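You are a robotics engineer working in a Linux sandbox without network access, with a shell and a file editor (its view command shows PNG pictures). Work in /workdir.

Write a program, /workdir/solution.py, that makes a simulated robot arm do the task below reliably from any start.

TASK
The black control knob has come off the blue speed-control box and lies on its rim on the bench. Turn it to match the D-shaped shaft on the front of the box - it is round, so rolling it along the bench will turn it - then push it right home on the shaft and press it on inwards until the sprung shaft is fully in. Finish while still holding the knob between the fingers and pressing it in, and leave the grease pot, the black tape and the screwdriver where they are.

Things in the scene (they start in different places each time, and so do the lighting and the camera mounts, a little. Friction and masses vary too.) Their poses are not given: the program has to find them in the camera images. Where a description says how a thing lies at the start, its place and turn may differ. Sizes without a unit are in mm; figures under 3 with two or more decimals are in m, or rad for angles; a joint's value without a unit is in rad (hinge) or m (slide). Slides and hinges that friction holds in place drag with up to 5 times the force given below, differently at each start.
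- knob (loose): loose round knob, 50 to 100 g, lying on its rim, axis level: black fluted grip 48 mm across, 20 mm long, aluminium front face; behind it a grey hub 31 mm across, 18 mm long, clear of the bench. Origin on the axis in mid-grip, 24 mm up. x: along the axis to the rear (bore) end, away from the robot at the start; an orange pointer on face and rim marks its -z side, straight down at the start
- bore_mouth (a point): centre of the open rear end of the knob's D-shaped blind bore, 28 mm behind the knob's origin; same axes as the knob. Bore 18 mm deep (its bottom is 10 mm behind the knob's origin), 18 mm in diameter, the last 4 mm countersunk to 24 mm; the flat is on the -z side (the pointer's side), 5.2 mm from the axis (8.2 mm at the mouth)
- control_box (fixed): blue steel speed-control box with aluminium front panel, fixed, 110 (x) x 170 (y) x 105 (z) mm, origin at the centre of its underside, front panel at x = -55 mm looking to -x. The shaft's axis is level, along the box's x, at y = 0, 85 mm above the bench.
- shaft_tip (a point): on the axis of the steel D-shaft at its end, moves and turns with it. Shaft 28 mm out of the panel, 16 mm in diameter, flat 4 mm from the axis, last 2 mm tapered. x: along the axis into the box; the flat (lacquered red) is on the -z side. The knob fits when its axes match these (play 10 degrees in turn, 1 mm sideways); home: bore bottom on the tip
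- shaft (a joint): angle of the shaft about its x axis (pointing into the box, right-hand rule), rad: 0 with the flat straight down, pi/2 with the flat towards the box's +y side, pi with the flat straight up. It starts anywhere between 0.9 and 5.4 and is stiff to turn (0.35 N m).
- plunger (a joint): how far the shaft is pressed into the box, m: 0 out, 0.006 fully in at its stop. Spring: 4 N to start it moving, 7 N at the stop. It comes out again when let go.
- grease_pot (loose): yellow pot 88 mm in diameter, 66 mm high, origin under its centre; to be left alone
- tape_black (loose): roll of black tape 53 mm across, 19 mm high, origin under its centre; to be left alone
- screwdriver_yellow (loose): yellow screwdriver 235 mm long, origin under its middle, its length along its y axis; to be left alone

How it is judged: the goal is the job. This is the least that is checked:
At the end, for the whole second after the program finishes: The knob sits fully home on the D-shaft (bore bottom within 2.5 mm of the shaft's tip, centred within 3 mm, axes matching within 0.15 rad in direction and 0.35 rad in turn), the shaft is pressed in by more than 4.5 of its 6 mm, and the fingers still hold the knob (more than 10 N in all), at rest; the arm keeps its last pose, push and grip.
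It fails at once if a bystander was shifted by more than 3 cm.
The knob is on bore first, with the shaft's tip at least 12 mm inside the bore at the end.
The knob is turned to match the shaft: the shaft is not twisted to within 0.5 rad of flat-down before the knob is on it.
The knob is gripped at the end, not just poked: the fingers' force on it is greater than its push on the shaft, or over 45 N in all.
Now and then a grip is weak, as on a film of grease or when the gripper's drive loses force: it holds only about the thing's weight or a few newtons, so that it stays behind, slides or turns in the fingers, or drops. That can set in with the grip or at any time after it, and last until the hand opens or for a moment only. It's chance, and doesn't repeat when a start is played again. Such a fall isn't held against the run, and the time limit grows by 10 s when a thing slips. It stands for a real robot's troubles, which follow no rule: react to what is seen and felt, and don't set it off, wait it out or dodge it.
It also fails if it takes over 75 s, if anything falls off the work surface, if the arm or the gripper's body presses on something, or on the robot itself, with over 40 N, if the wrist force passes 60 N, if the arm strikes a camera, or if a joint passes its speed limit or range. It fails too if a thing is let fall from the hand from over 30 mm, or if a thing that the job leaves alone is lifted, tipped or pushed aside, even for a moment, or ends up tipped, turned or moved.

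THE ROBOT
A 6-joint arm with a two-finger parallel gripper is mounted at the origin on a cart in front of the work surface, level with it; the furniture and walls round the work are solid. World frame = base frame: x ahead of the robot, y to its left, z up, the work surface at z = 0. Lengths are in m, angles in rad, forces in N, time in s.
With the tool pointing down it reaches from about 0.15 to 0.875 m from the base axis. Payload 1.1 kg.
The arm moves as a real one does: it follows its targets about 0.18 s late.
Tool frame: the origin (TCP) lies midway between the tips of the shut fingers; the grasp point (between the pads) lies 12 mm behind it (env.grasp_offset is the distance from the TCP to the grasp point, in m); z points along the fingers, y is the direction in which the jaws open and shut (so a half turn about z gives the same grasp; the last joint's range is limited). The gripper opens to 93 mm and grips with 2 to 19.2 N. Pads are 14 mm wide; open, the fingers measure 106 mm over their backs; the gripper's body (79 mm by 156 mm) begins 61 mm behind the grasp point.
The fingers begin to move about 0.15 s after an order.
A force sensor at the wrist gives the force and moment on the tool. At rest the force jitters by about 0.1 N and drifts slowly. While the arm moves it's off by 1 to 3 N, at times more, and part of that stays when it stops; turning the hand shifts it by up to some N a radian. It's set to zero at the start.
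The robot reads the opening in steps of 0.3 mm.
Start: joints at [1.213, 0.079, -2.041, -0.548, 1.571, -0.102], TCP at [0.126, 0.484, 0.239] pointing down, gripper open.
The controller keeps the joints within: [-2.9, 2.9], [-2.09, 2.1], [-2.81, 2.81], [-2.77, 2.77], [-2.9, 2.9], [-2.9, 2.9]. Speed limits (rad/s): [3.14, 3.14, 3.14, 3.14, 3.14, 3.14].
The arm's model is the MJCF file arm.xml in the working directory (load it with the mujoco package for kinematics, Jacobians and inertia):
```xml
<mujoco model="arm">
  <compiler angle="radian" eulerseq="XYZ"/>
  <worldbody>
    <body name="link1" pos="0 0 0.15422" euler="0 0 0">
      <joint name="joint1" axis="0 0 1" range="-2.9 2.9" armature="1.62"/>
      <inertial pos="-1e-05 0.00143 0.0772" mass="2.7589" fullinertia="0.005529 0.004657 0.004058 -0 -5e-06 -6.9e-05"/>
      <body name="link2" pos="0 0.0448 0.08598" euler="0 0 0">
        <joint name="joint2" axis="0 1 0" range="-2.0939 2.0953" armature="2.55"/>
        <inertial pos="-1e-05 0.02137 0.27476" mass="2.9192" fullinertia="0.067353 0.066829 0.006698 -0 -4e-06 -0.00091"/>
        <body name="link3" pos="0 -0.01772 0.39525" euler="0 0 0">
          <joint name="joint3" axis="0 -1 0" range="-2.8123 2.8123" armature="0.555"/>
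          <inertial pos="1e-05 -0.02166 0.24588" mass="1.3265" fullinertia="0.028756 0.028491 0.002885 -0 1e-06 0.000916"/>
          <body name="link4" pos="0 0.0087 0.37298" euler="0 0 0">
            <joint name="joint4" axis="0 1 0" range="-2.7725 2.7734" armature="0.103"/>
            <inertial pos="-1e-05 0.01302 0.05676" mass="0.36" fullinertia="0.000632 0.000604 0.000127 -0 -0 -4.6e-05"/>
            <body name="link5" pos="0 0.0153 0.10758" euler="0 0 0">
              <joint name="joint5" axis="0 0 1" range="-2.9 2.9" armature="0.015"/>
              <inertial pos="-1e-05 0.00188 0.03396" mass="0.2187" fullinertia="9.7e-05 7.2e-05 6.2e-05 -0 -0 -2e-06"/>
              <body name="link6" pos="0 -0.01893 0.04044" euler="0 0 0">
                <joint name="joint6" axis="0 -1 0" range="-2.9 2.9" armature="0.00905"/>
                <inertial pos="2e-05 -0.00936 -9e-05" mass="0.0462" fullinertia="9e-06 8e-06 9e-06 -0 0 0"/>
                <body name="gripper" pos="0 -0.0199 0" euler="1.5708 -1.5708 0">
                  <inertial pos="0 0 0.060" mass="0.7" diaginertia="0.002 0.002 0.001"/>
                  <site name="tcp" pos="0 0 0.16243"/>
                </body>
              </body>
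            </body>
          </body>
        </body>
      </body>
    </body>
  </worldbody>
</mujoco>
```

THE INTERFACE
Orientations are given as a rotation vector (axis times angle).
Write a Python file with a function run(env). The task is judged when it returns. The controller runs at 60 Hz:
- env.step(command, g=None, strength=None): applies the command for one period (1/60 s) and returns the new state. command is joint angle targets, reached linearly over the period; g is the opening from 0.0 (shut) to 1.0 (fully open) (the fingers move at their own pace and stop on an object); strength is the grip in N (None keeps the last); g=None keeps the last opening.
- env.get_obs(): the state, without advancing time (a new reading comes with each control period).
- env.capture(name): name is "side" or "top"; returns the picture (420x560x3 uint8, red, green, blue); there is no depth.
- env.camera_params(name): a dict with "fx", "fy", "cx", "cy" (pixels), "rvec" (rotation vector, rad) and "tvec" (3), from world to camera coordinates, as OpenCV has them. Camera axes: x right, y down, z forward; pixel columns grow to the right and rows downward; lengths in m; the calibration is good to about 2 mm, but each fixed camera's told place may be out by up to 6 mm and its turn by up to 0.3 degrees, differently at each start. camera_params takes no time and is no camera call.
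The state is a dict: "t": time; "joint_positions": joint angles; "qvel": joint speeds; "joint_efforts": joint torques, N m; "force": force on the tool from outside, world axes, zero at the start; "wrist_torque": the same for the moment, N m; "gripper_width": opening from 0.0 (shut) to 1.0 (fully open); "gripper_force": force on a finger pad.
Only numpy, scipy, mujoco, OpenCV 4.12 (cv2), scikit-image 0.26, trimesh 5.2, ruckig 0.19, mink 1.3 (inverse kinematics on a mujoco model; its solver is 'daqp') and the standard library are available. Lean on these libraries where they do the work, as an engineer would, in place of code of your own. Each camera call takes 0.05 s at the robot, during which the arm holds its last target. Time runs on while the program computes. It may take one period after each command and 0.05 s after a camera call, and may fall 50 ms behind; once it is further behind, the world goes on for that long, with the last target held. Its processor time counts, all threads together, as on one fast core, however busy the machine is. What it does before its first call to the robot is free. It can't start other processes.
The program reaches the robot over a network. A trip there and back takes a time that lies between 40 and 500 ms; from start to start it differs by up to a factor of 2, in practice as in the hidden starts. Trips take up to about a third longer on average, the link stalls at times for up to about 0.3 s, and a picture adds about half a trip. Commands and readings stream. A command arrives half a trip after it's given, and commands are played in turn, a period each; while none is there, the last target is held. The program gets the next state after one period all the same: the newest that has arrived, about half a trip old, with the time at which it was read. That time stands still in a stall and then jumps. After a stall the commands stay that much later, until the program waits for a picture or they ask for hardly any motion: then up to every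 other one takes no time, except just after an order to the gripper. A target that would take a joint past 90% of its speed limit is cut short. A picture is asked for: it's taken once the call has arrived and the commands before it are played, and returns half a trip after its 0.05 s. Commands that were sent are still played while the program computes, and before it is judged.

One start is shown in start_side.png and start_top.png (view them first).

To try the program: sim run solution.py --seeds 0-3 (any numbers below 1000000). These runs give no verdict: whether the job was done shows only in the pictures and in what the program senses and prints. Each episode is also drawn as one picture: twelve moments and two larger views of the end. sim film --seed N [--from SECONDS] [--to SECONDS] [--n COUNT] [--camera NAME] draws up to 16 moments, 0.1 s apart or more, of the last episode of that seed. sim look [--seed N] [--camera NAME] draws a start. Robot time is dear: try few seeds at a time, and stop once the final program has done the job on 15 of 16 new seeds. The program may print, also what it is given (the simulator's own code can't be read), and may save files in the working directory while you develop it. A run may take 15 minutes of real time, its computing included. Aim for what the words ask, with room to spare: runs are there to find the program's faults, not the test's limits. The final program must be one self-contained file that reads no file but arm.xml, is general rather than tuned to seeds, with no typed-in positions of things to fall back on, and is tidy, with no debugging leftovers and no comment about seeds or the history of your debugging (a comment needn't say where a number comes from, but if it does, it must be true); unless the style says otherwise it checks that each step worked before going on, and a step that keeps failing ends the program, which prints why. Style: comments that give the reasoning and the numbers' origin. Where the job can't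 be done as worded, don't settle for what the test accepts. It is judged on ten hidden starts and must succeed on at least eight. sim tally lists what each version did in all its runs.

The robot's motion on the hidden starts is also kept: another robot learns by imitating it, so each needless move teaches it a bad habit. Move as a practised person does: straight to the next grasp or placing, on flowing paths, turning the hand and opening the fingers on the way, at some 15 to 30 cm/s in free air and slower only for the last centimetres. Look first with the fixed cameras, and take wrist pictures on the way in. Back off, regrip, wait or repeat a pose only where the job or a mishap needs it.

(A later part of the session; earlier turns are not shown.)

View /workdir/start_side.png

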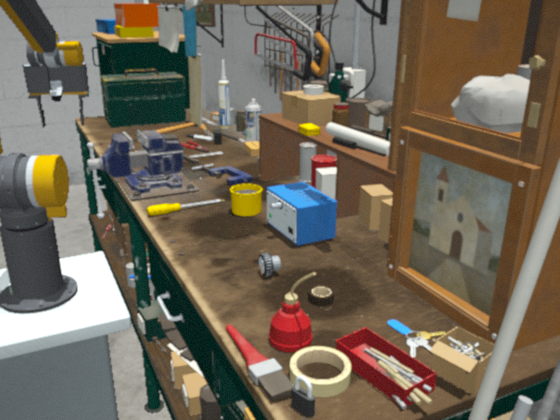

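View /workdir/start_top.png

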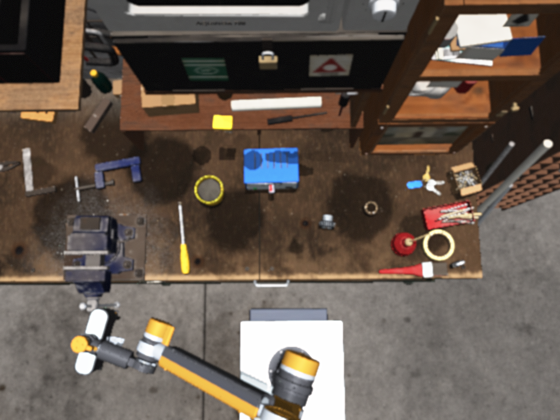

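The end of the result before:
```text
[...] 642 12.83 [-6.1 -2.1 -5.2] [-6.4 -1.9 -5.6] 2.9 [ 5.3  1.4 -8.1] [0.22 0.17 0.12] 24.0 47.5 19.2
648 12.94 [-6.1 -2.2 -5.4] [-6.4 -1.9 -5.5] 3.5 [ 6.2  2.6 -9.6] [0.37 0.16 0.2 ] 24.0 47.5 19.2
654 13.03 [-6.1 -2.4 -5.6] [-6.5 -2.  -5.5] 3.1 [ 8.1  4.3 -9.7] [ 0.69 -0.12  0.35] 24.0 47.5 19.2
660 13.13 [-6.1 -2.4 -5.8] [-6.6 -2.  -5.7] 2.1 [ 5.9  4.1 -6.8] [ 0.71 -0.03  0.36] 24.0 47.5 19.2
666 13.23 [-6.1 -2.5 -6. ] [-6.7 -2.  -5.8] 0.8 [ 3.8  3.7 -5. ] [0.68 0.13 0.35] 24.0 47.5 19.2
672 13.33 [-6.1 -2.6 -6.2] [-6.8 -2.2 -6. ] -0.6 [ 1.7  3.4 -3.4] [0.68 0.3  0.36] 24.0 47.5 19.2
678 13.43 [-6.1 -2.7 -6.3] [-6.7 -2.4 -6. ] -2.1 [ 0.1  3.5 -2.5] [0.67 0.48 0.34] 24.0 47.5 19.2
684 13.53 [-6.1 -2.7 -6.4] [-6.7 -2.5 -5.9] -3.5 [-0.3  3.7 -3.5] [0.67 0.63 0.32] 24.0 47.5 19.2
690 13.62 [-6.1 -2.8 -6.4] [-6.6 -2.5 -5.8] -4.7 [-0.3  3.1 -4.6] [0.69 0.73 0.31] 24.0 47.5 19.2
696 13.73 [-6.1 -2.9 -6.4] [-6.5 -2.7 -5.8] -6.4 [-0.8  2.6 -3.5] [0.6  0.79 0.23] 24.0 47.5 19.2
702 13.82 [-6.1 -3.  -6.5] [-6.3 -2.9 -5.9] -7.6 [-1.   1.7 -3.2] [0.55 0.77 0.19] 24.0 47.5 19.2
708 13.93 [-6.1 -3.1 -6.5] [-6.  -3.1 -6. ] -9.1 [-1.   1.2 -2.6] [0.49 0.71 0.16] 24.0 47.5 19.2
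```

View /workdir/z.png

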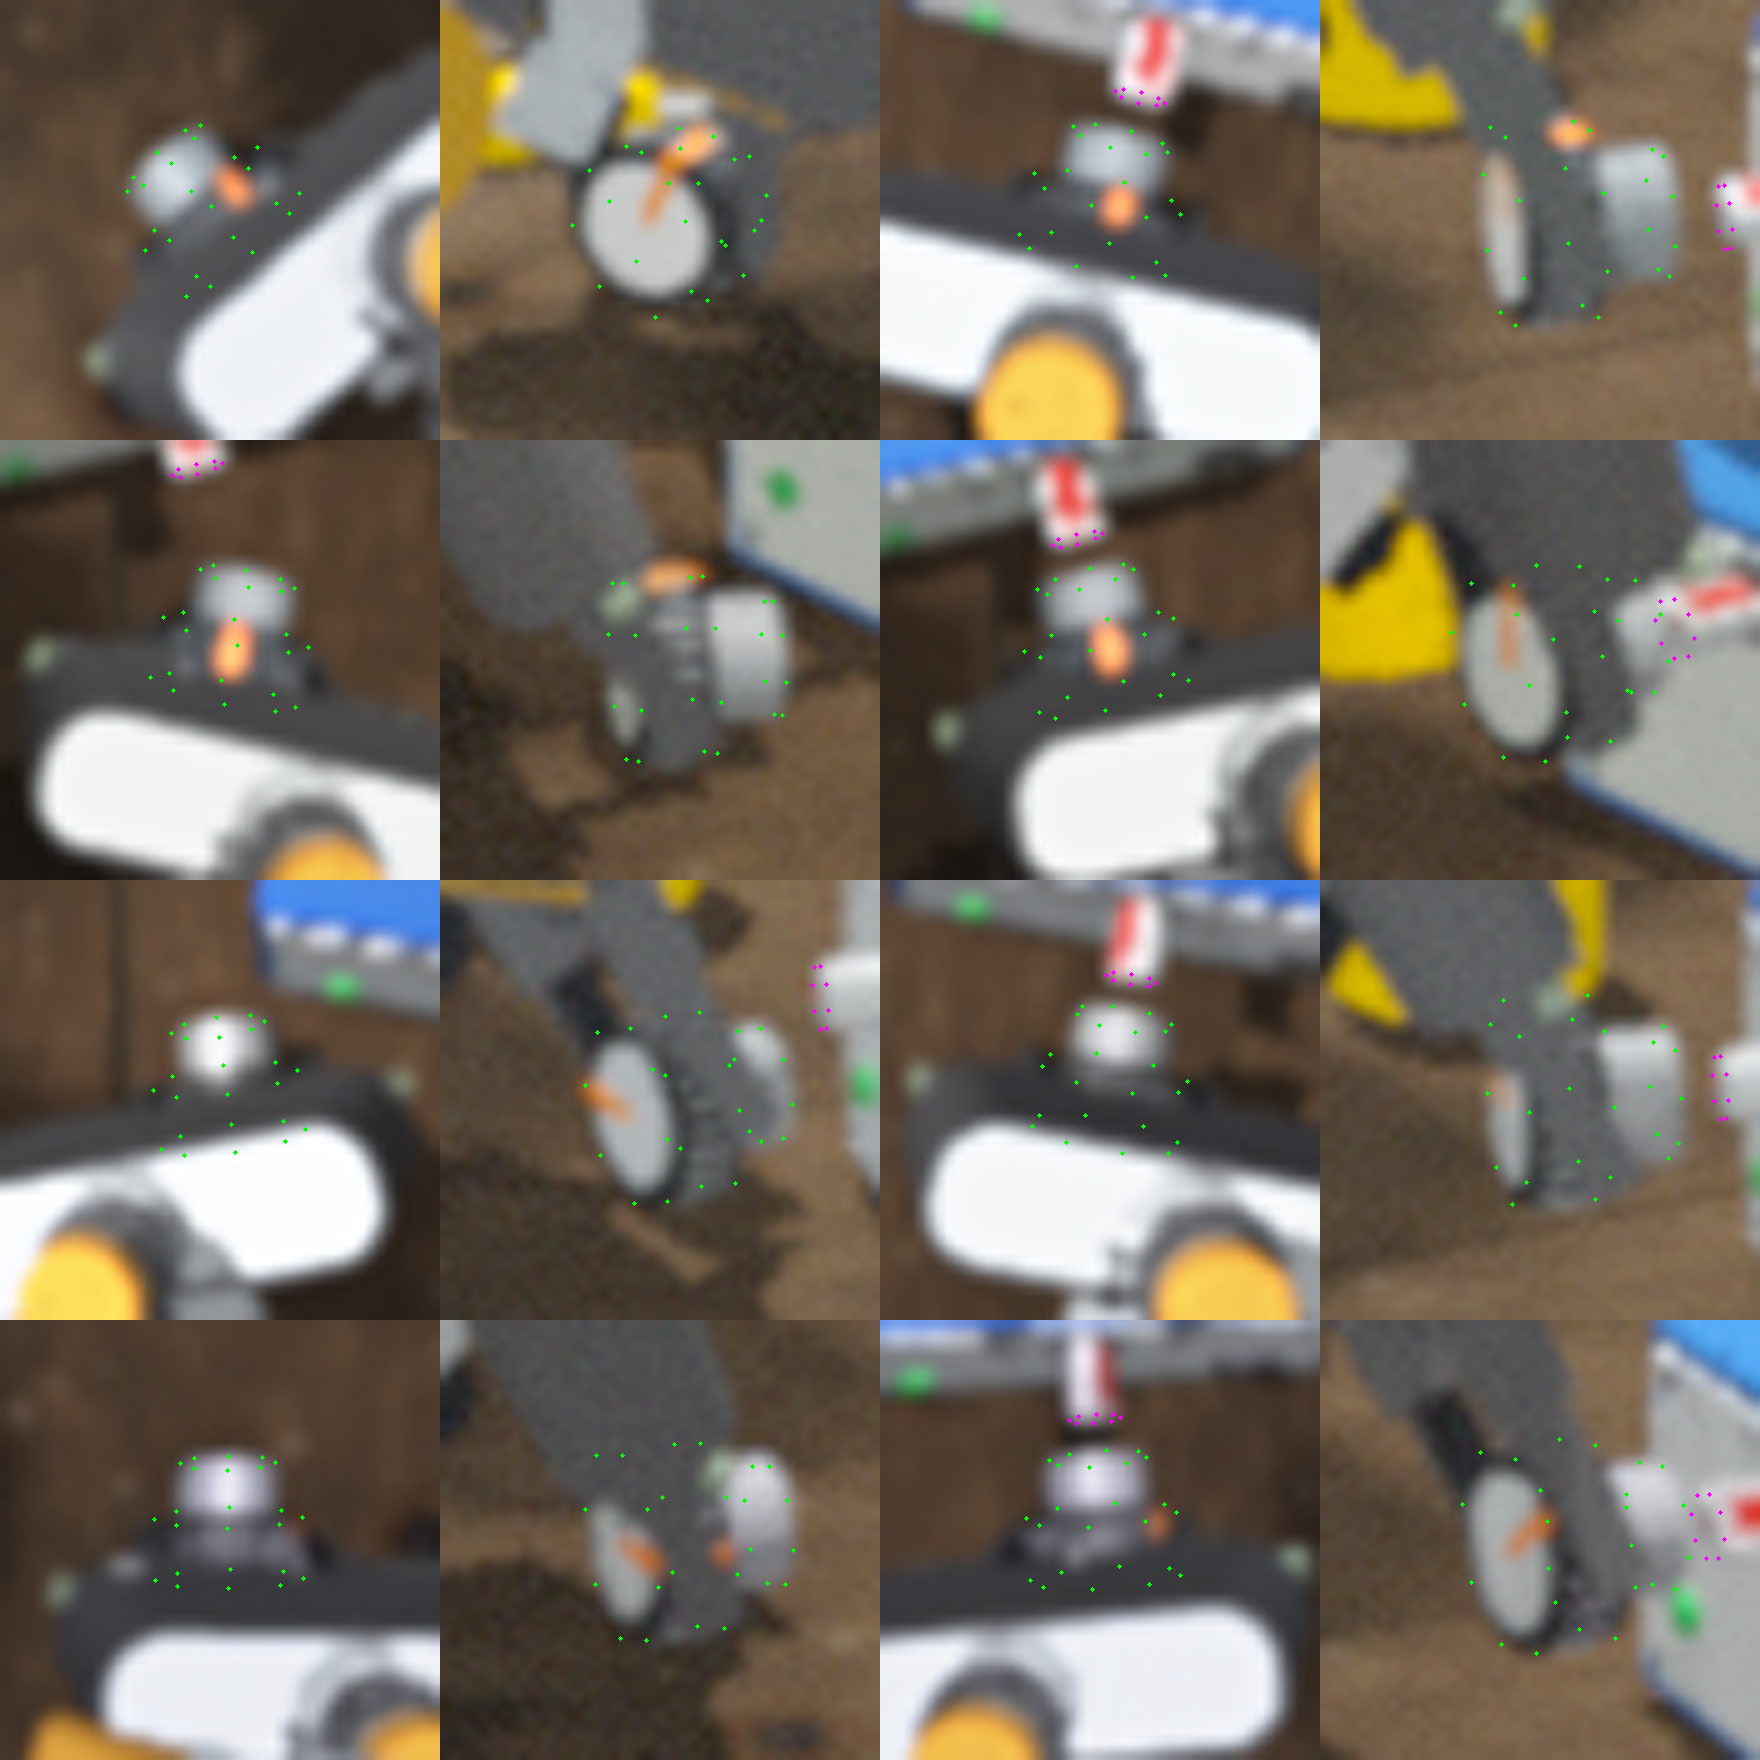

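```bash
cd /workdir; cat > dev/t5.py <<'E'
from fake import *
from scipy.optimize import minimize
def draw(patch,shaft,angle,g):
    origin, rays = patch.local(shaft @ turn("x", angle));panel=.0267+.003
    depth, face = cast(origin, rays, (g[0], panel), z=(-g[7], 1), radius=g[1])
    cd = cast(origin, rays, (g[2], panel), radius=g[3])[0]
    sd = cast(origin, rays, (g[4], g[8]), (-g[5],g[5]), (-g[6], 0))[0]
    ok=origin[0]+rays[0]*np.minimum(np.minimum(depth,cd),sd)<.0267
    strip = (sd < np.minimum(depth, cd))&ok
    steel, collar = (depth < cd) & ~strip&ok, (cd < depth) & ~strip&ok
    _, y, z = origin[:, None] + rays * depth
    end, barrel = steel & (face == 0), steel & (face == 3)
    return [strip, end & (z < -0.001) & (abs(y) < 0.004), end, steel & (face == 2), collar, barrel, barrel * y / 0.008, barrel * z / 0.008], strip | steel | collar
D=[]
for k in range(24):
    d=load(k);e=Eyes(Env(d));P=e.capture();e.find_box(P);V=[]
    for n,pic in P.items():
        c=e.cameras[n];p=Patch(c,pic,apply(e.shaft,drum((0,.026),.008)),2,13);b=draw_box(p,e.box)
        u,v=c.project(apply(e.box, list(product([-0.056], np.linspace(-0.04, 0.04, 9), (0.04, 0.05, 0.06))))).round().astype(int).T;w=np.median(pic[v,u],0)
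        V.append((p,b,(p.colours*w.mean()/w).T))
    D.append((e,V))
def mis(e,V,a,x):
    out=[]
    for i,(p,(behind,bc),(red,green,_)) in enumerate(V):
        layers,cover=draw(p,e.shaft@(shift(0,x[0],0) if i==0 else shift(x[1],0,x[2])),a,x[3:])
        drawn=p.soften(layers+[l&~cover for l in behind]+[cover|bc]);A=np.vstack([drawn[:-1],p.field*(1-drawn[-1])]).astype(float)
        tie=np.r_[3,.3,[50]*6,[.05]*(len(A)-8)];us=np.r_[135,60,np.zeros(len(A)-2)]
        r=solve(A@A.T+np.diag(tie),A@(red-green)+tie*us);g=(red+green)/2-130;g=g-A.T@solve(A@A.T+.05*np.eye(len(A)),A@g)
        out.append(np.log(.36*g@g+((red-green-A.T@r)**2).sum()+tie@(r-us)**2))
    return out
x=np.array([0,0,0,.3,8,25.7,11.2,4.8,3.9,4.9,4,25])*1e-3
for it in range(5):
    C=np.array([[mis(e,V,a,x) for a in SHAFT_TURNS] for e,V in D]);A=SHAFT_TURNS[C.sum(2).argmin(1)]
    print(it,C.sum(2).min(1).mean().round(3),(x*1e3).round(2));print(deg(A).round().astype(int));print((deg(SHAFT_TURNS[C[...,0].argmin(1)]-SHAFT_TURNS[C[...,1].argmin(1)])).round().astype(int))
    f=lambda x:np.mean([min(sum(mis(e,V,a+da,x)) for da in(-.07,0,.07)) for (e,V),a in zip(D,A)])
    for j in range(len(x)):
        h=np.zeros(len(x));h[j]=5e-4;a,b,c=f(x-h),f(x),f(x+h)
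        x=x+h*np.clip((a-c)/(2*max(a+c-2*b,1e-4)),-2,2)
E
export OMP_NUM_THREADS=1 OPENBLAS_NUM_THREADS=1; python dev/t5.py
```

```text
0 18.809 [ 0.   0.   0.   0.3  8.  25.7 11.2  4.8  3.9  4.9  4.  25. ]
[192 186 120 232 218  57 249 261 152  60 292  69 169 275 272 163 226 169
  69 120 223 298 221  74]
[  9   9  43  17  23  -3  23  23   0   6  -3 -26   3  29  26  -3  34   0
  20   0   3   9  40 -17]
1 18.406 [-0.03 -0.05  1.   -0.7   8.25 25.55 11.46  4.79  3.74  4.87  4.43 24.68]
[192 189 123 241 232  63 261 272 158  69 301  80 172 278 281 169 241 175
  72 126 229 301 235  69]
[ -3  -3  40   0   6  11   6   6  -6  14 -14 -32  -3  11   6  -9  17  -9
  20   6  -9  -3  20 -40]
2 18.295 [ 0.38 -0.2   1.33  0.19  8.25 25.45 11.36  4.75  3.87  5.11  4.54 24.69]
[198 192 126 244 235  63 264 275 158  72 304  89 172 281 284 169 244 175
  77 126 235 304 238  77]
[  0  -6  52   0   3   3   6   9   6  23 -11  -9   3  11   3  -3  14   0
  26  -9 -14   0  17  14]
3 18.296 [ 0.45 -0.31  1.32  0.22  8.31 25.52 11.36  4.8   3.82  4.98  4.29 24.77]
[198 195 126 244 235  63 264 275 158  63 307  77 175 281 284 169 244 175
  74 126 238 307 238  77]
[  0   0  52   0   6  17   3   6   6  14  -9 -14   3  11   6  -3  11   0
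  26 -14 -11   0  17  11]
4 18.279 [ 0.4  -0.32  1.39  0.26  8.29 25.58 11.39  4.9   3.8   4.92  4.44 24.84]
[198 195 126 244 235  63 264 275 158  69 307  77 172 281 284 172 244 175
  77 126 235 309 241  77]
[  0  -3  54   0   3  11   3   9   6  23 -11 -14   0   9   9  -6   9  -3
  26 -14 -11  -3  14  14]
```

```bash
cd /workdir; python - <<'E'
s=open('solution.py').read()
def rep(a,b):
    global s
    assert s.count(a)==1,(a,s.count(a));s=s.replace(a,b)
def between(a,b,new):
    global s
    i=s.index(a);j=s.index(b,i) if b else len(s);s=s[:i]+new+s[j:]
rep("(0.009, 0.105))","(0.0076, 0.1036))");rep("(0.014, 0.100))","(0.0126, 0.0986))")
rep("Feet and panel sizes are fitted to pictures.","Heights and panel are fitted to pictures.")
rep("""z=(-0.004, 1), radius=0.008)
        collar_depth = cast(origin, rays, (0.0257, panel), radius=0.0112)[0]
        strip_depth = cast(origin, rays, (0.0048, 0.025), (-0.0039, 0.0039), (-0.0049, 0))[0]""","""z=(-0.0044, 1), radius=0.0083)
        collar_depth = cast(origin, rays, (0.0256, panel), radius=0.0114)[0]
        strip_depth = cast(origin, rays, (0.0049, 0.0248), (-0.0038, 0.0038), (-0.005, 0))[0]""")
rep('''"""Layers for strip, red mark on the end, and steel. Strip and collar sizes are fitted to pictures."""''','''"""Layers for strip, red mark on the end, and steel; sizes as they appear, fitted to pictures."""''')
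rep("count, labels, stats, _ = cv2.connectedComponentsWithStats(blue","_, labels, stats, _ = cv2.connectedComponentsWithStats(blue")
rep("""PRESSED = BORE + 0.006 ""","""ENTERED = 0.011                 # flats that do not match stop the knob within 6 mm; past this it is on
PRESSED = BORE + 0.006 """)
between("    def find_held_knob","    def find_clutter",'''    def find_held_knob(self, pictures, expected, hand, axes, starts, backdrops=None):
        """Fit the knob between the fingers.

        It may move from the expected pose only by `axes`, indices into (along, across, up, pitch); the
        fit begins at the best of `starts`, which are values for those axes.
        """
        level = shift(*expected[:3, 3]) @ turn("z", heading(expected))

        def placed(values):
            v = np.zeros(4)
            v[list(axes)] = values
            return level @ shift(*v[:3]) @ turn("y", v[3]) @ inv(level) @ expected

        def mismatch(values):
            return np.concatenate([p.mismatch(*draw_knob(p, placed(values))) for p in patches])

        hull = np.vstack([apply(placed(start), KNOB_HULL) for start in starts])
        patches = [Patch(self.cameras[name], picture, hull, 4, backdrop=backdrops and backdrops[name])
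                   for name, picture in pictures.items()]
        for patch in patches:
            (grip, _), (hub, _) = knob_depth(*patch.local(expected))
            patch.hide(hand_depth(patch, hand) < np.minimum(grip, hub))
        start = min(starts, key=lambda values: np.log1p((mismatch(values) / 15) ** 2).sum())
        return placed(refine(mismatch, start, np.array([0.001, 0.001, 0.001, 0.04])[list(axes)], patches))

    def depth_on_shaft(self, pictures, backdrops):
        """How far a knob left hanging on the shaft is on it; None if the shaft is bare."""
        depths = np.arange(0.006, BORE + 0.001, 0.001)
        hull = apply(self.shaft @ shift(depths.mean() - MOUTH, 0, 0), KNOB_HULL)
        shares = []                 # of the change since the first pictures, what a knob leaves unexplained
        for name, picture in pictures.items():
            patch = Patch(self.cameras[name], picture, hull, 4, backdrop=backdrops[name])
            layers, cover = draw_knob(patch, self.shaft)
            bare = norm(patch.mismatch([], cover & False))
            shares.append([norm(patch.mismatch(*draw_knob(patch, self.shaft @ shift(depth - MOUTH, 0, 0)))) / bare
                           for depth in depths])
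        best = np.sum(shares, 0).argmin()
        return depths[best] if max(share[best] for share in shares) < 0.6 else None

    def pointer_turn(self, pictures, knob, hand=None):
        """Turn of the knob from the given pose by its orange pointer; None if that does not show.

        The turn is 0 unless another explains the pictures clearly better.
        """
        turns = rad(np.arange(-180, 180, 4))
        scores = np.zeros(len(turns))
        for name, picture in pictures.items():
            patch = Patch(self.cameras[name], picture, apply(knob, KNOB_HULL), 3)
            (grip, _), (hub, _) = knob_depth(*patch.local(knob))
            solid = np.minimum(grip, hub)
            if hand is not None:
                solid = np.minimum(solid, hand_depth(patch, hand))
            patch.mismatch(*draw_knob(patch, knob))
            orange = patch.residual[:, 0] - patch.residual[:, 1]
            for i, angle in enumerate(turns):
                # Bars standing proud of face and rim, about 75 levels more red than green (from pictures).
                origin, rays = patch.local(knob @ turn("x", angle))
                on_face = cast(origin, rays, (-0.0112, -0.009), (-0.002, 0.002), (-0.024, -0.002))[0]
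                on_rim = cast(origin, rays, (-0.0105, 0.009), (-0.003, 0.003), (-0.0248, -0.022))[0]
                drawn = 75 * patch.soften([np.minimum(on_face, on_rim) < solid])[0]
                scores[i] += (2 * drawn @ orange - drawn @ drawn) / 75 ** 2      # in orange pixels explained
        self.scores = scores
        if scores.max() < 1:
            return None
        return turns[scores.argmax()] if scores.max() > scores[turns == 0][0] + 1 or hand is None else 0.0

''')
rep("""        The turn is 0 unless another explains the pictures clearly better.
""","""        For a knob in the hand the given pose stands unless another turn fits clearly better.
""")
between("    def settle(self):","    @staticmethod\n    def curve",'''    def settle(self):
        """Readings are up to half a second behind the orders: wait until they show the arm there."""
        self.wait(lambda: norm((self.pose - self.target)[:3, 3]) < 0.001, 0.8)

    def move(self, controls, width=None, speed=0.3, trouble=None):
        """Follow a curve from the last target, changing the opening on the way.

        Brakes along the path and returns False if trouble() turns true.
        """
        targets, opening = self.timed([self.q] + controls, speed), self.width
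        for i, q in enumerate(targets):
            self.send(q, None if width is None else opening + (width - opening) * ease(1.5 * i / len(targets)))
            if trouble and trouble():
                for ahead in np.cumsum(np.linspace(1, 0, 12)):
                    self.send(np.array([np.interp(i + ahead, range(len(targets)), joint) for joint in targets.T]))
                return False
        return True

''')
between("# ----------------------------------------------------------------------------------------- the job",None,'''# ----------------------------------------------------------------------------------------- the job

class Job:
    def __init__(self, env, model):
        self.eyes, self.arm = Eyes(env), Arm(env, model)
        # For a fresh look the arm swings most of the way back to its start, out of both cameras' way.
        self.lookout = self.arm.q * (0.7, 1, 1, 1, 1, 1)
        self.first = self.eyes.capture()
        self.eyes.find_box(self.first)
        self.odds = self.eyes.shaft_odds(self.first)
        self.aim = self.odds @ SHAFT_TURNS          # turn at which the knob is offered to the shaft
        self.clutter = None
        self.held = None                            # the knob's pose in the tool frame
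        self.nominal = grasp(PITCHES[0])            # the grasp as planned
        self.weak_for = 0.0

    def say(self, text):
        print(f"{self.arm.state['t']:5.1f} s  {text}")

    def do(self):
        self.say(f"the shaft's flat is at {deg(self.aim):.0f} degrees")
        for attempt in range(6):
            try:
                if self.fetch(self.look_afresh() if attempt else self.first):
                    self.put_on()
                    return
            except Mishap as mishap:
                self.say(mishap)
            if self.arm.state["t"] > 70:
                raise Failure("no time is left for another try")
        raise Failure("six tries came to nothing")

    def fetch(self, pictures):
        """Get the knob into the hand and to the shaft. False if it had first to be laid out better."""
        untouched = pictures is self.first
        depth = None if untouched else self.eyes.depth_on_shaft(pictures, self.first)
        if depth is not None:
            self.grip_on_shaft(depth)
            return True
        knob, tilt = self.eyes.find_knob(pictures, RESTS[:1] if untouched else RESTS)
        if self.clutter is None:
            self.clutter = self.eyes.find_clutter(pictures["top"], knob)
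        # At the start the pointer is straight down.
        angle = 0.0 if untouched else None if tilt else self.eyes.pointer_turn(pictures, knob)
        plan = None if angle is None else self.plan_roll(knob @ turn("x", angle))
        if plan is None:
            self.lay_out(knob, tilt)
            return False
        self.roll_and_grip(knob @ turn("x", angle), plan)
        self.carry()
        return True

    def knob_at(self, depth, angle, aside=(0, 0)):
        """Pose of the knob with its mouth `depth` past the free shaft's tip."""
        return self.eyes.shaft @ shift(depth - MOUTH, *aside) @ turn("x", angle)

    def depth_of(self, knob):
        return (inv(self.eyes.shaft) @ knob)[0, 3] + MOUTH

    def clear(self, joints, width, held=None, allowance=0.0):
        return all(self.arm.room(q, width, self.clutter, held) > -allowance for q in joints)

    def descent(self, goal):
        """Control points from where the arm is to a pose, staying high and ending straight down."""
        height = max(self.arm.target[2, 3] - goal[2, 3], 0.05)
        joints = self.arm.chain([shift(0, 0, h) @ goal for h in (height, min(height, 0.09), 0)], self.arm.q)
        if joints and self.clear(self.arm.curve([self.arm.q] + joints, 12)[4:], WIDE):
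            return joints
        return None

    # ---- gripping

    def on_rim(self):
        return abs(self.arm.opening - 2 * RIM) < 0.003

    def gripping(self):
        return self.on_rim() and self.arm.state["gripper_force"] > 0.6 * GRIP

    def grip_failing(self):
        """To be called each period. A blink in the pad force does not count; 0.2 s of weakness does."""
        self.weak_for = 0.0 if self.gripping() else self.weak_for + DT
        return not self.on_rim() or self.weak_for > 0.2

    def close(self):
        """Close on the rim; if the grip comes up weak, open and close once more."""
        for _ in range(2):
            self.arm.wait(lambda: self.arm.opening < 2 * RIM + 0.0003, 1.8, RIM)
            if self.arm.wait(self.gripping, 0.4):
                return
            if not self.on_rim():
                break
            self.say("the grip is weak; gripping afresh")
            self.release()
        raise Mishap(f"no firm grip on the rim (opening {self.arm.opening * 1000:.0f} mm)")

    def release(self):
        """Open to 6 mm clear of the rim on each side."""
        self.arm.wait(lambda: self.arm.opening > 2 * RIM + 0.008, 1.8, 2 * RIM + 0.012)
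        self.held = None

    def hold(self, seen, hand):
        """Note the knob's pose in the hand. The fingers centre it, so any offset seen is the cameras' error."""
        error = (inv(hand) @ seen)[1, 3] * hand[:3, 1] * (1, 1, 0) / (1 - hand[2, 1] ** 2)
        self.eyes.correct(error)
        self.clutter = self.clutter - error
        self.held = inv(hand) @ shift(*-error) @ seen

    # ---- rolling

    def plan_roll(self, knob):
        """The easiest clear way to roll the knob to the shaft's turn, or None if there is none.

        What is not rolled is left to the hand, which is best upright at the shaft: the knob is then
        in sight of both cameras and can still be turned either way.
        """
        rolls = []
        for way, lean, left, pitch in product((1, -1), (LEAN, 0), rad((0, 15, 30, -15)), PITCHES):
            angle = (way * (self.aim - twist(knob)) - lean - left + 0.1) % (2 * np.pi) - 0.1
            # A leaning hand needs travel to spare, or a camera error leaves the closing to the upper
            # finger, which jams. An upright hand is for small corrections only.
            if angle * RIM > 0.010 if lean else angle * RIM < 0.012:
                rolls.append((angle + 2.5 * abs(left) + 5 * pitch, Roll(knob, way, lean, pitch, angle * RIM)))
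        for _, roll in sorted(rolls, key=lambda entry: entry[0]):
            controls = self.descent(roll.hand(0))
            stroke = controls and self.arm.chain([roll.hand(u) for u in (0.25, 0.5, 0.75, 1)], controls[-1])
            if not stroke:
                continue
            end = (roll.hand(1) @ inv(grasp(roll.pitch)))[:2, 3]
            if (np.all(end > WORK_AREA[0] + 0.02) and np.all(end < WORK_AREA[1])
                    and self.clear(stroke[:2], WIDE) and self.clear(stroke[1:], WIDE - SLACK, inv(grasp(roll.pitch)))):
                return controls, roll
        return None

    def roll_and_grip(self, knob, plan):
        arm, (controls, roll) = self.arm, plan
        self.say(f"rolling the knob {roll.travel * 1000:.0f} mm to the {'right' if roll.way > 0 else 'left'}")
        down, opening = arm.timed([arm.q] + controls), arm.width
        overlap = 15                # the stroke's slow first quarter second rounds off the descent
        for i, q in enumerate(down[:-overlap]):
            arm.send(q, opening + (WIDE - opening) * ease(1.5 * i / len(down)))
        # Braking a minimum-jerk stroke peaks at 5.8 L / T^2. In trials the knob stayed on the finger
        # at 0.18 m/s^2 and ran on ahead at 0.54.
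        count = int(np.sqrt(5.8 * (roll.travel + SLACK) / 0.18) / DT)
        bottom = inv(arm.fk(down[-1]))
        for i, u in enumerate(ease(np.arange(1, count + 1) / count)):
            still_to_go = arm.fk(down[i - overlap]) @ bottom if i < overlap else np.eye(4)
            arm.send_pose(still_to_go @ roll.hand(u), 2 * (RIM + SLACK * (1 - u)) + 0.002)
        self.nominal = grasp(roll.pitch)
        self.close()

        # The same camera error was in the first look, so the two looks give the distance truly rolled.
        hand = arm.pose
        expected = shift(*(hand @ inv(self.nominal))[:2, 3], RIM) @ turn("z", heading(knob))
        starts = [(0, across) for across in np.linspace(-0.009, 0.009, 7)]
        seen = self.eyes.find_held_knob(self.eyes.capture("top"), expected, hand, (0, 1), starts)
        rolled = -(inv(expected) @ (seen - knob))[1, 3]
        if abs(roll.way * rolled - roll.travel) > SLACK:
            raise Mishap("the knob is not where it was rolled to")
        self.hold(seen @ turn("x", twist(knob) + rolled / RIM), hand)

    # ---- carrying

    def carry(self):
        """Take the knob to just before the shaft, turned to match."""
        arm, inwards = self.arm, self.eyes.shaft[:3, 0]
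        goal = self.knob_at(-STANDOFF, self.aim) @ inv(self.held)
        for detour in (0, 0.025, 0.065):        # from beside the box the way leads round the shaft
            lifted = shift(*(0, 0, 0.04) - detour * inwards) @ arm.target
            joints = arm.chain([lifted, shift(*-(0.015 + detour) * inwards) @ goal, goal], arm.q)
            # The knob has been seen in the hand, so less margin will do.
            if joints and self.clear(arm.curve([arm.q] + joints, 12)[1:], 2 * RIM, self.held, 0.004):
                break
        else:
            raise Mishap("there is no clear way to the shaft")
        if not arm.move(joints, trouble=self.grip_failing):
            raise Mishap("the grip gave way while carrying")
        self.line_up(-STANDOFF)

    def see_held_knob(self, slips=(0,)):
        """Pictures, hand pose, and the knob's pose as seen; `slips` are shifts along its axis to try."""
        self.arm.wait(lambda: False, 0.15)       # the arm follows 0.18 s late
        pictures = self.eyes.capture()
        self.arm.send(self.arm.q)
        hand = self.arm.pose
        starts = [(slip, 0, 0, 0) for slip in slips]
        return pictures, hand, self.eyes.find_held_knob(pictures, hand @ self.held, hand, range(4), starts, self.first)

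    def line_up(self, depth):
        """Look at the knob next to the shaft, and allow for any way it has moved in the fingers."""
        pictures, hand, seen = self.see_held_knob()
        if not self.on_rim():
            raise Mishap("the knob has left the fingers")
        expected = hand @ self.held
        sunk, tipped = abs((seen - expected)[2, 3]), norm(rotvec(expected, seen))
        self.say(f"DBG {(self.eyes.box[:3,:3].T@(seen-expected)[:3,3] * 1000).round(1)} pitch {deg(np.arcsin(-seen[2,0])):.1f} hand roll {deg(np.arcsin(-hand[2,1])):.0f}")
        if sunk > 0.006 or tipped > rad(18) or norm((seen - expected)[:2, 3]) > 0.010:
            raise Mishap("the knob has slipped too far in the fingers")
        # Height and tilt are known better from the bench than from a picture (1 mm, 2 degrees),
        # so the picture's are taken only when they are well beyond that.
        moved = sunk > 0.0025 or tipped > rad(5)
        if not moved:
            seen = shift(*(seen - expected)[:2, 3], 0) @ expected
        turned = self.eyes.pointer_turn(pictures, seen, hand) if depth < 0 else None
        self.say(f"DBG pointer {turned} {self.eyes.scores.max():.1f} {self.eyes.scores[45]:.1f} {self.eyes.scores.argmax()*4-180}")
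        if turned and abs(turned) > rad(12):
            seen, moved = seen @ turn("x", turned), True
        self.hold(seen, hand)
        if moved:
            self.say("the knob has moved in the fingers; allowing for it")
            goal = self.knob_at(depth, self.aim) @ inv(self.held)
            if not self.can_work_at(goal):
                raise Mishap("the hand cannot make up for it")
            self.arm.move([self.arm.ik(goal, self.arm.q)], speed=0.1)
            self.arm.settle()

    def can_work_at(self, hand):
        """Whether the hand may take this pose at the shaft: rolled at most 55 degrees, and clear."""
        q = self.arm.ik(hand, self.arm.q)
        upright = abs(hand[2, 1]) < np.sin(rad(55)) and hand[2, 2] < 0
        return q is not None and upright and self.clear([q], 2 * RIM, allowance=0.004)

    # ---- putting it on

    def put_on(self):
        """Push the knob home and press it in; if it slides in the fingers, grip it again on the shaft."""
        for _ in range(3):
            fitting = Fitting(self)
            try:
                fitting.enter()
                fitting.press()
                if fitting.felt_right():
                    self.say(f"the knob is home and pressed in with {fitting.push:.0f} N")
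                    return
                self.say("it did not stop where expected")
            except Mishap as mishap:
                self.say(mishap)
            _, hand, seen = self.see_held_knob(np.arange(-0.021, 0.004, 0.003))
            depth = self.depth_of(seen)
            self.say(f"the knob is seen {depth * 1000:.0f} mm on")
            if depth > PRESSED - 0.0025 and fitting.still_pressed():
                self.say("the knob is home and pressed in")
                return
            if depth < ENTERED or fitting.free < ENTERED or not self.on_rim():
                break
            self.slide(min(BORE - 0.001 - depth, 0))        # lets the spring out, or it would throw the knob
            self.release()
            self.grip_on_shaft(min(depth, BORE - 0.001))
        self.slide(-STANDOFF - self.depth_of(self.arm.target @ self.held))
        raise Mishap("the knob did not go home")

    def slide(self, distance):
        """Move the hand along the shaft's axis."""
        joints = self.arm.chain([shift(*distance * self.eyes.shaft[:3, 0]) @ self.arm.target], self.arm.q)
        if joints and abs(distance) > 1e-4:
            self.arm.move(joints, speed=0.06)

    def grip_on_shaft(self, depth):
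        self.say("gripping the knob again on the shaft")
        arm = self.arm
        self.nominal = grasp(PITCHES[0])
        near = norm((arm.target - self.eyes.shaft)[:3, 3]) < 0.04
        roll = np.arcsin(-arm.target[2, 1]) if near else 0.0
        goal = self.knob_at(depth, roll) @ self.nominal
        joints = arm.chain([goal], arm.q) if near else self.descent(goal)
        if not joints:
            raise Mishap("the knob on the shaft is out of reach")
        arm.move(joints, 2 * RIM + 0.012)
        self.close()
        self.held = inv(arm.pose) @ self.knob_at(depth, self.aim)
        self.line_up(depth)

    # ---- recovering

    def look_afresh(self):
        """Put down whatever is in the hand, get out of the way and take pictures once all is still."""
        arm = self.arm
        arm.settle()
        if arm.width < 2 * RIM and arm.opening > RIM + 0.003:      # ordered shut, yet held apart
            carried = arm.target @ inv(self.nominal)
            if carried[2, 3] > RIM + 0.005:
                self.set_down([(carried[:2, 3], heading(carried))] + self.free_places())
            self.release()
        backed = arm.target @ shift(0, 0, -0.03)
        rise = max(0.2 - backed[2, 3], 0.02)
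        joints = (arm.chain([shift(0, 0, 0.04) @ backed, shift(0, 0, rise) @ arm.target], arm.q)
                  or arm.chain([shift(0, 0, rise) @ arm.target] * 2, arm.q) or [arm.q])
        if norm(arm.q - self.lookout) > 0.01:
            arm.move(joints + [np.r_[self.lookout[0], joints[-1][1:]], self.lookout], max(arm.width, 2 * RIM))
        self.held = None
        top = self.eyes.cameras["top"]
        area = top.project(corners((*WORK_AREA.T, (0,)))).astype(int)
        bench = np.s_[area[:, 1].min():area[:, 1].max(), area[:, 0].min():area[:, 0].max()]
        pictures = self.eyes.capture()
        for _ in range(8):          # a dropped knob may still be rolling
            before, pictures["top"] = pictures["top"], self.eyes.capture("top")["top"]
            if (cv2.absdiff(before, pictures["top"])[bench].max(2) > 20).sum() < 5:
                break
            pictures = self.eyes.capture()
        return pictures

    def free_places(self):
        """Places and headings in front of the box with room to roll, the handiest first."""
        spots = apply(self.eyes.shaft, list(product((-0.09, -0.12, -0.15), (0, -0.05, 0.05, -0.1, 0.1), (0,))))[:, :2]
        spots = spots[(cdist(spots, self.clutter[:, :2]).min(1) > 0.08) & (spots[:, 0] > WORK_AREA[0, 0] + 0.06)]
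        return [(spot, heading(self.eyes.box) + rad(swing)) for swing in (10, 45, 80) for spot in spots]

    def plan_set_down(self, q, nominal, places):
        """Control points from q to just above the first of `places` that suits this grasp, or None."""
        start = self.arm.fk(q)
        for spot, yaw in places:
            goal = shift(*spot, RIM) @ turn("z", yaw) @ nominal
            rise = 0.07 if start[2, 3] < 0.05 and norm((goal - start)[:2, 3]) > 0.02 else 0.0
            joints = self.arm.chain([shift(0, 0, rise) @ start, shift(0, 0, 0.03 + rise) @ goal,
                                     shift(0, 0, CREEP) @ goal, goal], q)
            if (joints and self.clear(joints[-1:], WIDE)
                    and self.clear(self.arm.curve([q] + joints[:-1], 10)[1:], 2 * RIM, inv(nominal), 0.004)):
                return joints[:-1]
        return None

    def set_down(self, places):
        """Stand the held knob on its rim. It may hang low in the fingers, so the last bit is by feel."""
        arm = self.arm
        joints = self.plan_set_down(arm.q, self.nominal, places)
        if joints is None:
            raise Failure("there is nowhere to put the knob down")
        arm.move(joints)
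        arm.settle()
        above, resting, lowered = arm.target, arm.state["force"][2], 0.0
        for _ in range(int(2.5 / DT)):
            felt = above[2, 3] - arm.pose[2, 3]
            if arm.state["force"][2] - resting > 2.5 or felt > CREEP - 0.0005:
                break
            lowered = min(lowered + 0.03 * DT, max(lowered, felt + 0.006), CREEP + 0.001)
            arm.send_pose(shift(0, 0, -lowered) @ above)

    def lay_out(self, knob, tilt):
        """Stand a knob that is toppled, hemmed in or facing away on its rim, in front of the box."""
        self.say("the knob cannot be rolled as it lies; laying it out in front of the box")
        arm = self.arm
        spins = rad(np.arange(0, 360, 30)) if abs(tilt) > 1 else [0]
        # On its face the knob is only 20 mm high at the rim, so the pads take the upper part.
        along = shift(0.006 if tilt < 0 else 0, 0, 0)
        grasps = [(along @ grasp(pitch) @ turn("z", flip), knob @ turn("x", spin))
                  for pitch in rad((50, 65, 90, 115, 130)) for flip in (0, np.pi) for spin in spins]
        # The nearer the fingers are to straight down, at both ends of the move, the better.
        grasps = [(max((pose @ nominal)[2, 2], nominal[2, 2]), nominal, pose @ nominal) for nominal, pose in grasps]
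        grasps = sorted((g for g in grasps if g[0] < -0.6),
                        key=lambda g: g[0] + 0.05 * norm(rotvec(turn("y", np.pi) @ turn("z", np.pi), g[2])))
        places = self.free_places()
        for some in (places[:len(places) // 3], places[len(places) // 3:]):
            for _, nominal, goal in grasps:
                joints = self.descent(goal)
                if joints and self.plan_set_down(joints[-1], nominal, some):
                    arm.move(joints, WIDE)
                    self.nominal = nominal
                    self.close()
                    self.set_down(some)
                    self.release()
                    return
        raise Failure("the knob lies where the hand cannot get at it")


class Roll:
    """Rolling the knob by `travel` with the inside of one finger; `way` is the sense of its turn.

    A finger that pushes a wheel at axle height jams it once its friction passes 1. Leaning the hand
    back, so that it pushes from a little below, raises that limit to cos / (1 - sin): 1.3 at 15 degrees.
    """

    def __init__(self, knob, way, lean, pitch, travel):
        self.start = shift(*knob[:3, 3]) @ turn("z", heading(knob))
        self.way, self.lean, self.pitch, self.travel = way, lean, pitch, travel

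    def hand(self, u):
        """Hand pose at share u of the stroke. The pushing finger stays level as the jaws close in."""
        pushed = -SLACK + u * (self.travel + SLACK)
        return (self.start @ shift(0, -self.way * pushed, 0) @ turn("x", -self.way * self.lean)
                @ shift(0, -self.way * SLACK * (1 - u), 0) @ grasp(self.pitch))


class Fitting:
    """Pushing the held knob onto the shaft by feel.

    Readings come some 0.4 s after the orders, too late to stop on contact. The shaft's spring makes up
    for that: the target leads the last place felt to be free by little more than the spring's 6 mm.
    """
    TOUCH = 2.5         # between the sensor's error in slow motion (about 1 N) and the spring's 4 N
    PRESSING = 10.0     # well over the spring's 7 N at the stop, well under what the grip can carry
    LEAD = 0.007
    STIFFNESS = 4500    # of the arm along the shaft, N/m; 3000 to 7000 was measured

    def __init__(self, job):
        self.job, self.arm = job, job.arm
        start = inv(job.eyes.shaft) @ self.arm.target @ job.held
        self.depth, self.aside = start[0, 3] + MOUTH, start[1:3, 3]
        self.angle = job.aim + wrap(twist(start) - job.aim)
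        self.aim, self.speed = job.aim, 0.0
        self.yielded = np.zeros(2)          # how far it has given way to sideways force
        readings = []
        for _ in range(4):
            self.arm.send(self.arm.q)
            readings.append(self.arm.state["force"])
        self.zero = np.mean(readings, 0)
        self.force = np.zeros(3)            # smoothed, in the shaft's axes
        self.felt_depth, self.felt_angle = self.depth, self.angle
        self.free = max(self.depth, -0.001)     # deepest place known to be free

    @property
    def push(self):
        return -self.force[0]

    def step(self, depth, turn_rate=rad(45)):
        """One period towards `depth` and self.aim, giving way to sideways force."""
        job = self.job
        wanted = np.clip((depth - self.depth) / 0.12, -0.03, 0.03)
        self.speed += np.clip(wanted - self.speed, -0.2 * DT, 0.2 * DT)
        self.depth += self.speed * DT
        self.angle += np.clip((self.aim - self.angle) / 0.1, -turn_rate, turn_rate) * DT
        # 0.3 mm/s per N beyond the sensor's error settles in about a second, slow enough for the delay.
        sideways = self.force[1:] - np.clip(self.force[1:], -1, 1)
        self.yielded = np.clip(self.yielded + 0.0003 * sideways * DT, -0.005, 0.005)
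        # Under a push the wrist gives along the tool's x axis, which would drag the knob down on the
        # shaft; the target is moved the other way to match.
        give = (inv(job.eyes.shaft) @ self.arm.target)[:3, 0]
        aside = self.yielded + give[1:] / give[0] * max(self.push, 0) / self.STIFFNESS
        self.aside = self.aside + np.clip((aside - self.aside) / 0.1, -0.02, 0.02) * DT
        self.arm.send_pose(job.knob_at(self.depth, self.angle, self.aside) @ inv(job.held))
        self.feel()
        if norm(self.force) > 35:
            raise Mishap("there is too much force on the knob")
        if job.grip_failing():
            raise Mishap("the grip gave way at the shaft")

    def feel(self):
        job = self.job
        self.force += 0.25 * (job.eyes.shaft[:3, :3].T @ (self.arm.state["force"] - self.zero) - self.force)
        felt = job.arm.pose @ job.held
        self.felt_depth = job.depth_of(felt)
        self.felt_angle = self.angle + wrap(twist(felt) - self.angle)
        if self.push < self.TOUCH:
            self.free = max(self.free, self.felt_depth)

    def advance(self):
        """Go in until the knob is on the shaft (True) or is stopped at the mouth (False)."""
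        stopped = 0.0
        for _ in range(int(6 / DT)):
            if self.free > ENTERED:
                return True
            self.step(self.free + self.LEAD)
            stopped = stopped + DT if self.push > self.TOUCH else 0.0
            if stopped > 0.5:
                break
        return False

    def enter(self):
        """Get the knob onto the shaft, turning it against the sprung shaft if the flats do not meet."""
        job = self.job
        if self.advance():
            return
        job.say(f"the flats do not meet; turning the knob to find them DBG {self.free*1000:.1f} {self.force.round(1)}")
        # First to the side where the pictures leave more of a chance beyond the 10 degrees of play.
        beyond = (SHAFT_TURNS - job.aim) * (abs(SHAFT_TURNS - job.aim) > rad(10))
        first = 1 if job.odds @ np.sign(beyond) >= 0 else -1
        for swing in first * rad((20, -35, 40)):
            while abs(swing) > 0.1 and not job.can_work_at(job.knob_at(0, job.aim + swing) @ inv(job.held)):
                swing *= 0.8
            end = job.aim + swing
            way = np.sign(end - self.angle)
            while way * (end - self.angle) > 0.01:
                # At 20 degrees a second the delay carries it only halfway through the 20 degrees of play.
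                self.aim = end
                self.step(self.free + self.LEAD, rad(20))
                if self.push < self.TOUCH:          # the shaft has sprung into the bore
                    self.aim = self.felt_angle + way * rad(4)
                    if self.advance():
                        job.aim = self.aim
                        return
        raise Mishap("the flats did not meet")

    def press(self):
        """Slide home and press until the force shows the shaft at its stop."""
        extra, steady = 0.0, 0.0
        for _ in range(int(6 / DT)):
            # Leading the felt place by a fixed amount gives a fixed push once the shaft stops.
            lead = (self.PRESSING + 3) / self.STIFFNESS + extra
            self.step(min(max(self.free + self.LEAD, self.felt_depth + lead), PRESSED + 0.009))
            if self.felt_depth > PRESSED + 0.004 and self.push < self.PRESSING:
                raise Mishap("the knob slides in the fingers")
            at_rest = abs(self.speed) < 0.0007
            if at_rest and self.push < self.PRESSING + 1:
                extra += 0.001 * DT
            steady = steady + DT if at_rest and self.push > self.PRESSING else 0.0
            if steady > 0.3:
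                return
        raise Mishap("the push did not build up")

    def felt_right(self):
        """Whether the spring was met at the bore's depth and the stop 6 mm on, as only a knob that is home does."""
        return abs(self.free - BORE) < 0.003 and abs(self.felt_depth - PRESSED) < 0.003

    def still_pressed(self):
        for _ in range(10):
            self.arm.send(self.arm.q)
            self.feel()
        return self.push > self.PRESSING - 1 and self.job.gripping()


def run(env):
    model = mujoco.MjModel.from_xml_path("arm.xml")
    try:
        Job(env, model).do()
    except Failure as failure:
        print("giving up:", failure)
''')
rep("""STANDOFF = 0.012 ""","""WIDE = 2 * (RIM + SLACK)
# Fingers' angle down from the knob's axis. At 65 degrees the top camera sees the hub past the hand and
# the wrist clears the bench; the steeper one is for tight places.
PITCHES = rad((65, 78))
LEAN = rad(15)                  # of the hand while it rolls the knob; see Roll
CREEP = 0.012                   # a slipped knob can hang about this much lower in the fingers
STANDOFF = 0.012 """)
open('solution.py','w').write(s)
w=open('dev/wrap.py').read()
i=w.index("def run(env):")
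w=w[:i]+'''FITS=[];_fi=Fitting.__init__
def _f(self,job): _fi(self,job);FITS.append(self)
Fitting.__init__=_f
_pr=Fitting.press
def _p(self): self.pre=self.yielded.copy();_pr(self)
Fitting.press=_p
def run(env):
    r=Rec(env);truth=None
    try:
        _run(r)
        if FITS:
            fit=FITS[-1];job=fit.job;f0=fit.force.copy();d0=fit.felt_depth
            for _ in range(60):job.arm.send(job.arm.q);fit.feel()
            print('END free %.1f depth %.1f->%.1f'%(fit.free*1e3,d0*1e3,fit.felt_depth*1e3),f0.round(1),fit.force.round(1),'yield',(fit.yielded*1e3).round(1),'grip',round(job.arm.state['gripper_force'],1))
        if PROBE and FITS and fit.push>8:
            a0=fit.felt_angle;res=[]
            for _ in range(55):fit.yielded=fit.pre.copy();fit.step(.016)
            tq=lambda:job.arm.state['wrist_torque']@job.arm.pose[:3,2]
            t0=tq()
            for way in(1,-1):
                fit.aim=a0+way*rad(30);sm=0
                for i in range(300):
                    fit.step(.016,rad(14));sm+=.3*(tq()-t0-sm)
                    if -way*sm>.09 and i>25:break
                res.append(deg(fit.felt_angle))
            truth=np.mean(res);print('PLAY',np.round(res),'centre',round(truth),'vision',round(deg(job.odds@SHAFT_TURNS)))
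    except Exception: print(traceback.format_exc()[-600:])
    key='%.0f'%(abs(r.cam['top']['tvec'][0])*1e6)
    pickle.dump(dict(log=r.log,pics=r.pics,cam=r.cam,held=HELD,truth=truth),open('/workdir/logs/%s.pkl'%key,'wb'));print('log',key)
'''
open('dev/wrap.py','w').write(w)
E
cat > dev/t6.py <<'E'
from fake import *
for k in range(24):
    d=load(k);job=Job(Env(d),model);t0=time.time()
    knob,tilt=job.eyes.find_knob(job.first,RESTS);t1=time.time();job.clutter=job.eyes.find_clutter(job.first['top'],knob)
    p=job.eyes.pointer_turn(job.first,knob);plan=job.plan_roll(knob)
    print(k,round(deg(job.aim)),tilt,round(deg(heading(knob))),p if p is None else round(deg(p)),round(job.eyes.scores.max(),1),plan and round(plan[1].travel*1e3),round(t1-t0,2),job.eyes.depth_on_shaft(job.first,{n:d[n][1] for n in job.first}))
E
export OMP_NUM_THREADS=1 OPENBLAS_NUM_THREADS=1; python dev/t6.py; cat solution.py dev/wrap.py > dev/x2.py; sim run dev/x2.py --seeds 4-11
```

```text
0 196 0 44 0 6.5 62 0.25 None
1 192 0 -13 None 0.5 64 0.27 None
2 124 0 6 0 3.0 46 0.26 None
3 243 0 0 -4 3.3 43 0.29 None
4 235 0 11 0 3.6 46 0.26 None
5 66 0 -3 4 2.0 21 0.3 None
6 264 0 29 0 5.1 34 0.24 None
7 275 0 12 0 1.5 29 0.31 None
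8 156 0 10 0 4.8 59 0.34 None
9 65 0 21 4 3.7 21 0.29 None
10 305 0 -5 0 1.2 17 0.26 None
11 74 0 1 4 2.4 25 0.26 None
12 170 0 33 0 7.5 73 0.25 None
13 282 0 -7 None 0.4 26 0.33 None
14 285 0 -10 None 0.7 25 0.27 None
15 168 0 -3 None 0.6 64 0.36 None
16 244 0 -12 None 0.2 42 0.3 None
17 174 0 0 0 2.6 67 0.24 None
18 68 0 17 0 4.1 22 0.24 None
19 124 0 11 4 2.3 46 0.24 None
20 234 0 22 0 8.4 46 0.29 None
21 304 0 -2 None 0.8 17 0.27 None
22 240 0 15 4 3.1 44 0.23 None
23 72 0 24 0 4.0 24 0.26 None
seed 4: ran (26.88 s, 0.36 s of it while the program computed)
  peaks (forces smoothed over 0.04 s; joint_speed as a share of its limit): {'wrist_N': 16.97, 'joint_speed': 0.35}
  printed:
      0.0 s  the shaft's flat is at 275 degrees
      0.0 s  rolling the knob 29 mm to the left
      8.6 s  DBG [-0.8 -4.3  0.7] pitch -1.3 hand roll 2
      8.6 s  DBG pointer None -0.2 -1.5 -16
     13.4 s  it did not stop where expected
     14.4 s  the knob is seen 24 mm on
     14.7 s  the knob is home and pressed in
    END free 11.7 depth 23.6->23.6 [-15.4  -2.5   7.3] [-15.5  -2.5   7.4] yield [-2.3  0.5] grip 19.3
    PLAY [305. 245.] centre 275 vision 275
    log 43388
seed 5: ran (30.37 s, 0.31 s of it while the program computed)
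  peaks (forces smoothed over 0.04 s; joint_speed as a share of its limit): {'wrist_N': 21.29, 'joint_speed': 0.27}
  printed:
      0.0 s  the shaft's flat is at 67 degrees
      0.0 s  rolling the knob 22 mm to the right
      8.1 s  DBG [ 0.1  0.5 -0. ] pitch -2.4 hand roll -2
      8.1 s  DBG pointer None 0.9 0.9 0
      9.5 s  the flats do not meet; turning the knob to find them DBG 0.3 [-6.5  0.1  1.7]
     17.6 s  the knob is home and pressed in with 19 N
    END free 20.5 depth 26.5->26.4 [-18.5  -2.8  10.2] [-14.8  -1.4   5.7] yield [-0.2  4.6] grip 19.2
    PLAY [110.  50.] centre 80 vision 67
    log 42756
seed 6: ran (24.9 s, 0.26 s of it while the program computed)
  peaks (forces smoothed over 0.04 s; joint_speed as a share of its limit): {'wrist_N': 19.54, 'joint_speed': 0.41}
  printed:
      0.0 s  the shaft's flat is at 235 degrees
      0.0 s  rolling the knob 46 mm to the left
      8.0 s  DBG [-0.7  0.3 -0.3] pitch -1.5 hand roll -7
      8.0 s  DBG pointer 0.0 2.7 2.6 4
     11.5 s  the knob is home and pressed in with 17 N
    END free 19.1 depth 25.3->25.3 [-17.1  -0.2   9.8] [-14.2  -0.4   6.2] yield [0.  1.4] grip 19.2
    PLAY [265. 205.] centre 235 vision 235
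    log 13310
seed 7: ran (35.6 s, 0.53 s of it while the program computed)
  peaks (forces smoothed over 0.04 s; joint_speed as a share of its limit): {'wrist_N': 19.73, 'joint_speed': 0.47}
  printed:
      0.0 s  the shaft's flat is at 264 degrees
      0.0 s  rolling the knob 34 mm to the left
      5.9 s  the grip gave way while carrying
     11.3 s  rolling the knob -2 mm to the left
     18.6 s  DBG [-0.7  0.1  0.8] pitch -0.1 hand roll 1
     18.6 s  DBG pointer 0.0 1.0 1.0 -4
     22.2 s  the knob is home and pressed in with 16 N
    END free 17.4 depth 23.5->23.4 [-16.   -3.5   8.5] [-14.5  -2.5   7. ] yield [-0.9  1.2] grip 19.2
    PLAY [294. 234.] centre 264 vision 264
    log 20625
seed 8: ran (25.98 s, 0.28 s of it while the program computed)
  peaks (forces smoothed over 0.04 s; joint_speed as a share of its limit): {'wrist_N': 20.59, 'joint_speed': 0.32}
  printed:
      0.0 s  the shaft's flat is at 74 degrees
      0.0 s  rolling the knob 25 mm to the right
      8.7 s  DBG [-0.1 -1.2  0.4] pitch -1.8 hand roll -4
      8.7 s  DBG pointer 0.0 3.1 3.1 0
     12.5 s  the knob is home and pressed in with 18 N
    END free 17.6 depth 23.9->23.8 [-17.7   0.   10.3] [-13.6   0.    5.1] yield [0.  1.5] grip 19.2
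    PLAY [104.  44.] centre 74 vision 74
    log 39982
seed 9: ran (20.17 s, 0.33 s of it while the program computed)
  peaks (forces smoothed over 0.04 s; joint_speed as a share of its limit): {'wrist_N': 21.04, 'joint_speed': 0.27}
  printed:
      0.0 s  the shaft's flat is at 65 degrees
      0.0 s  rolling the knob 21 mm to the right
      7.8 s  DBG [-0.4  1.  -0.1] pitch -0.7 hand roll 7
      7.8 s  DBG pointer 0.0 4.3 3.3 -8
     11.4 s  the knob is home and pressed in with 18 N
    END free 17.9 depth 24.1->24.0 [-17.9   1.3   9.6] [-16.2   1.    7.8] yield [0.  1.4] grip 19.1
    PLAY [92. 59.] centre 76 vision 65
    log 46275
seed 10: ran (23.62 s, 0.23 s of it while the program computed)
  peaks (forces smoothed over 0.04 s; joint_speed as a share of its limit): {'wrist_N': 19.5, 'joint_speed': 0.4}
  printed:
      0.0 s  the shaft's flat is at 156 degrees
      0.0 s  rolling the knob 59 mm to the right
      9.3 s  DBG [-0.3 -1.6  0.1] pitch -0.6 hand roll 12
      9.3 s  DBG pointer 0.0 2.1 2.1 0
     12.7 s  the knob is home and pressed in with 17 N
    END free 17.9 depth 24.0->24.0 [-16.8  -0.9   8.9] [-13.7  -0.2   5.9] yield [0.  1.2] grip 19.2
    PLAY [185. 126.] centre 156 vision 156
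    log 31614
seed 11: ran (20.9 s, 0.28 s of it while the program computed)
  peaks (forces smoothed over 0.04 s; joint_speed as a share of its limit): {'wrist_N': 16.15, 'joint_speed': 0.4}
  printed:
      0.0 s  the shaft's flat is at 305 degrees
      0.0 s  rolling the knob 17 mm to the left
      6.9 s  DBG [-0.6 -1.4  0.2] pitch -2.3 hand roll -5
      6.9 s  DBG pointer None -0.4 -3.5 104
     10.3 s  the knob is home and pressed in with 14 N
    END free 17.6 depth 23.7->23.7 [-14.4  -2.    6.8] [-13.8  -1.7   6.2] yield [-0.3  0.8] grip 19.3
    PLAY [331. 275.] centre 303 vision 305
    log 29446
seed 4 drawn, picture: /workdir/pics/film_38_4.png
seed 5 drawn, picture: /workdir/pics/film_38_5.png
seed 6 drawn, picture: /workdir/pics/film_38_6.png
seed 7 drawn, picture: /workdir/pics/film_38_7.png
seed 8 drawn, picture: /workdir/pics/film_38_8.png
seed 9 drawn, picture: /workdir/pics/film_38_9.png
seed 10 drawn, picture: /workdir/pics/film_38_10.png
seed 11 drawn, picture: /workdir/pics/film_38_11.png
8 run
```

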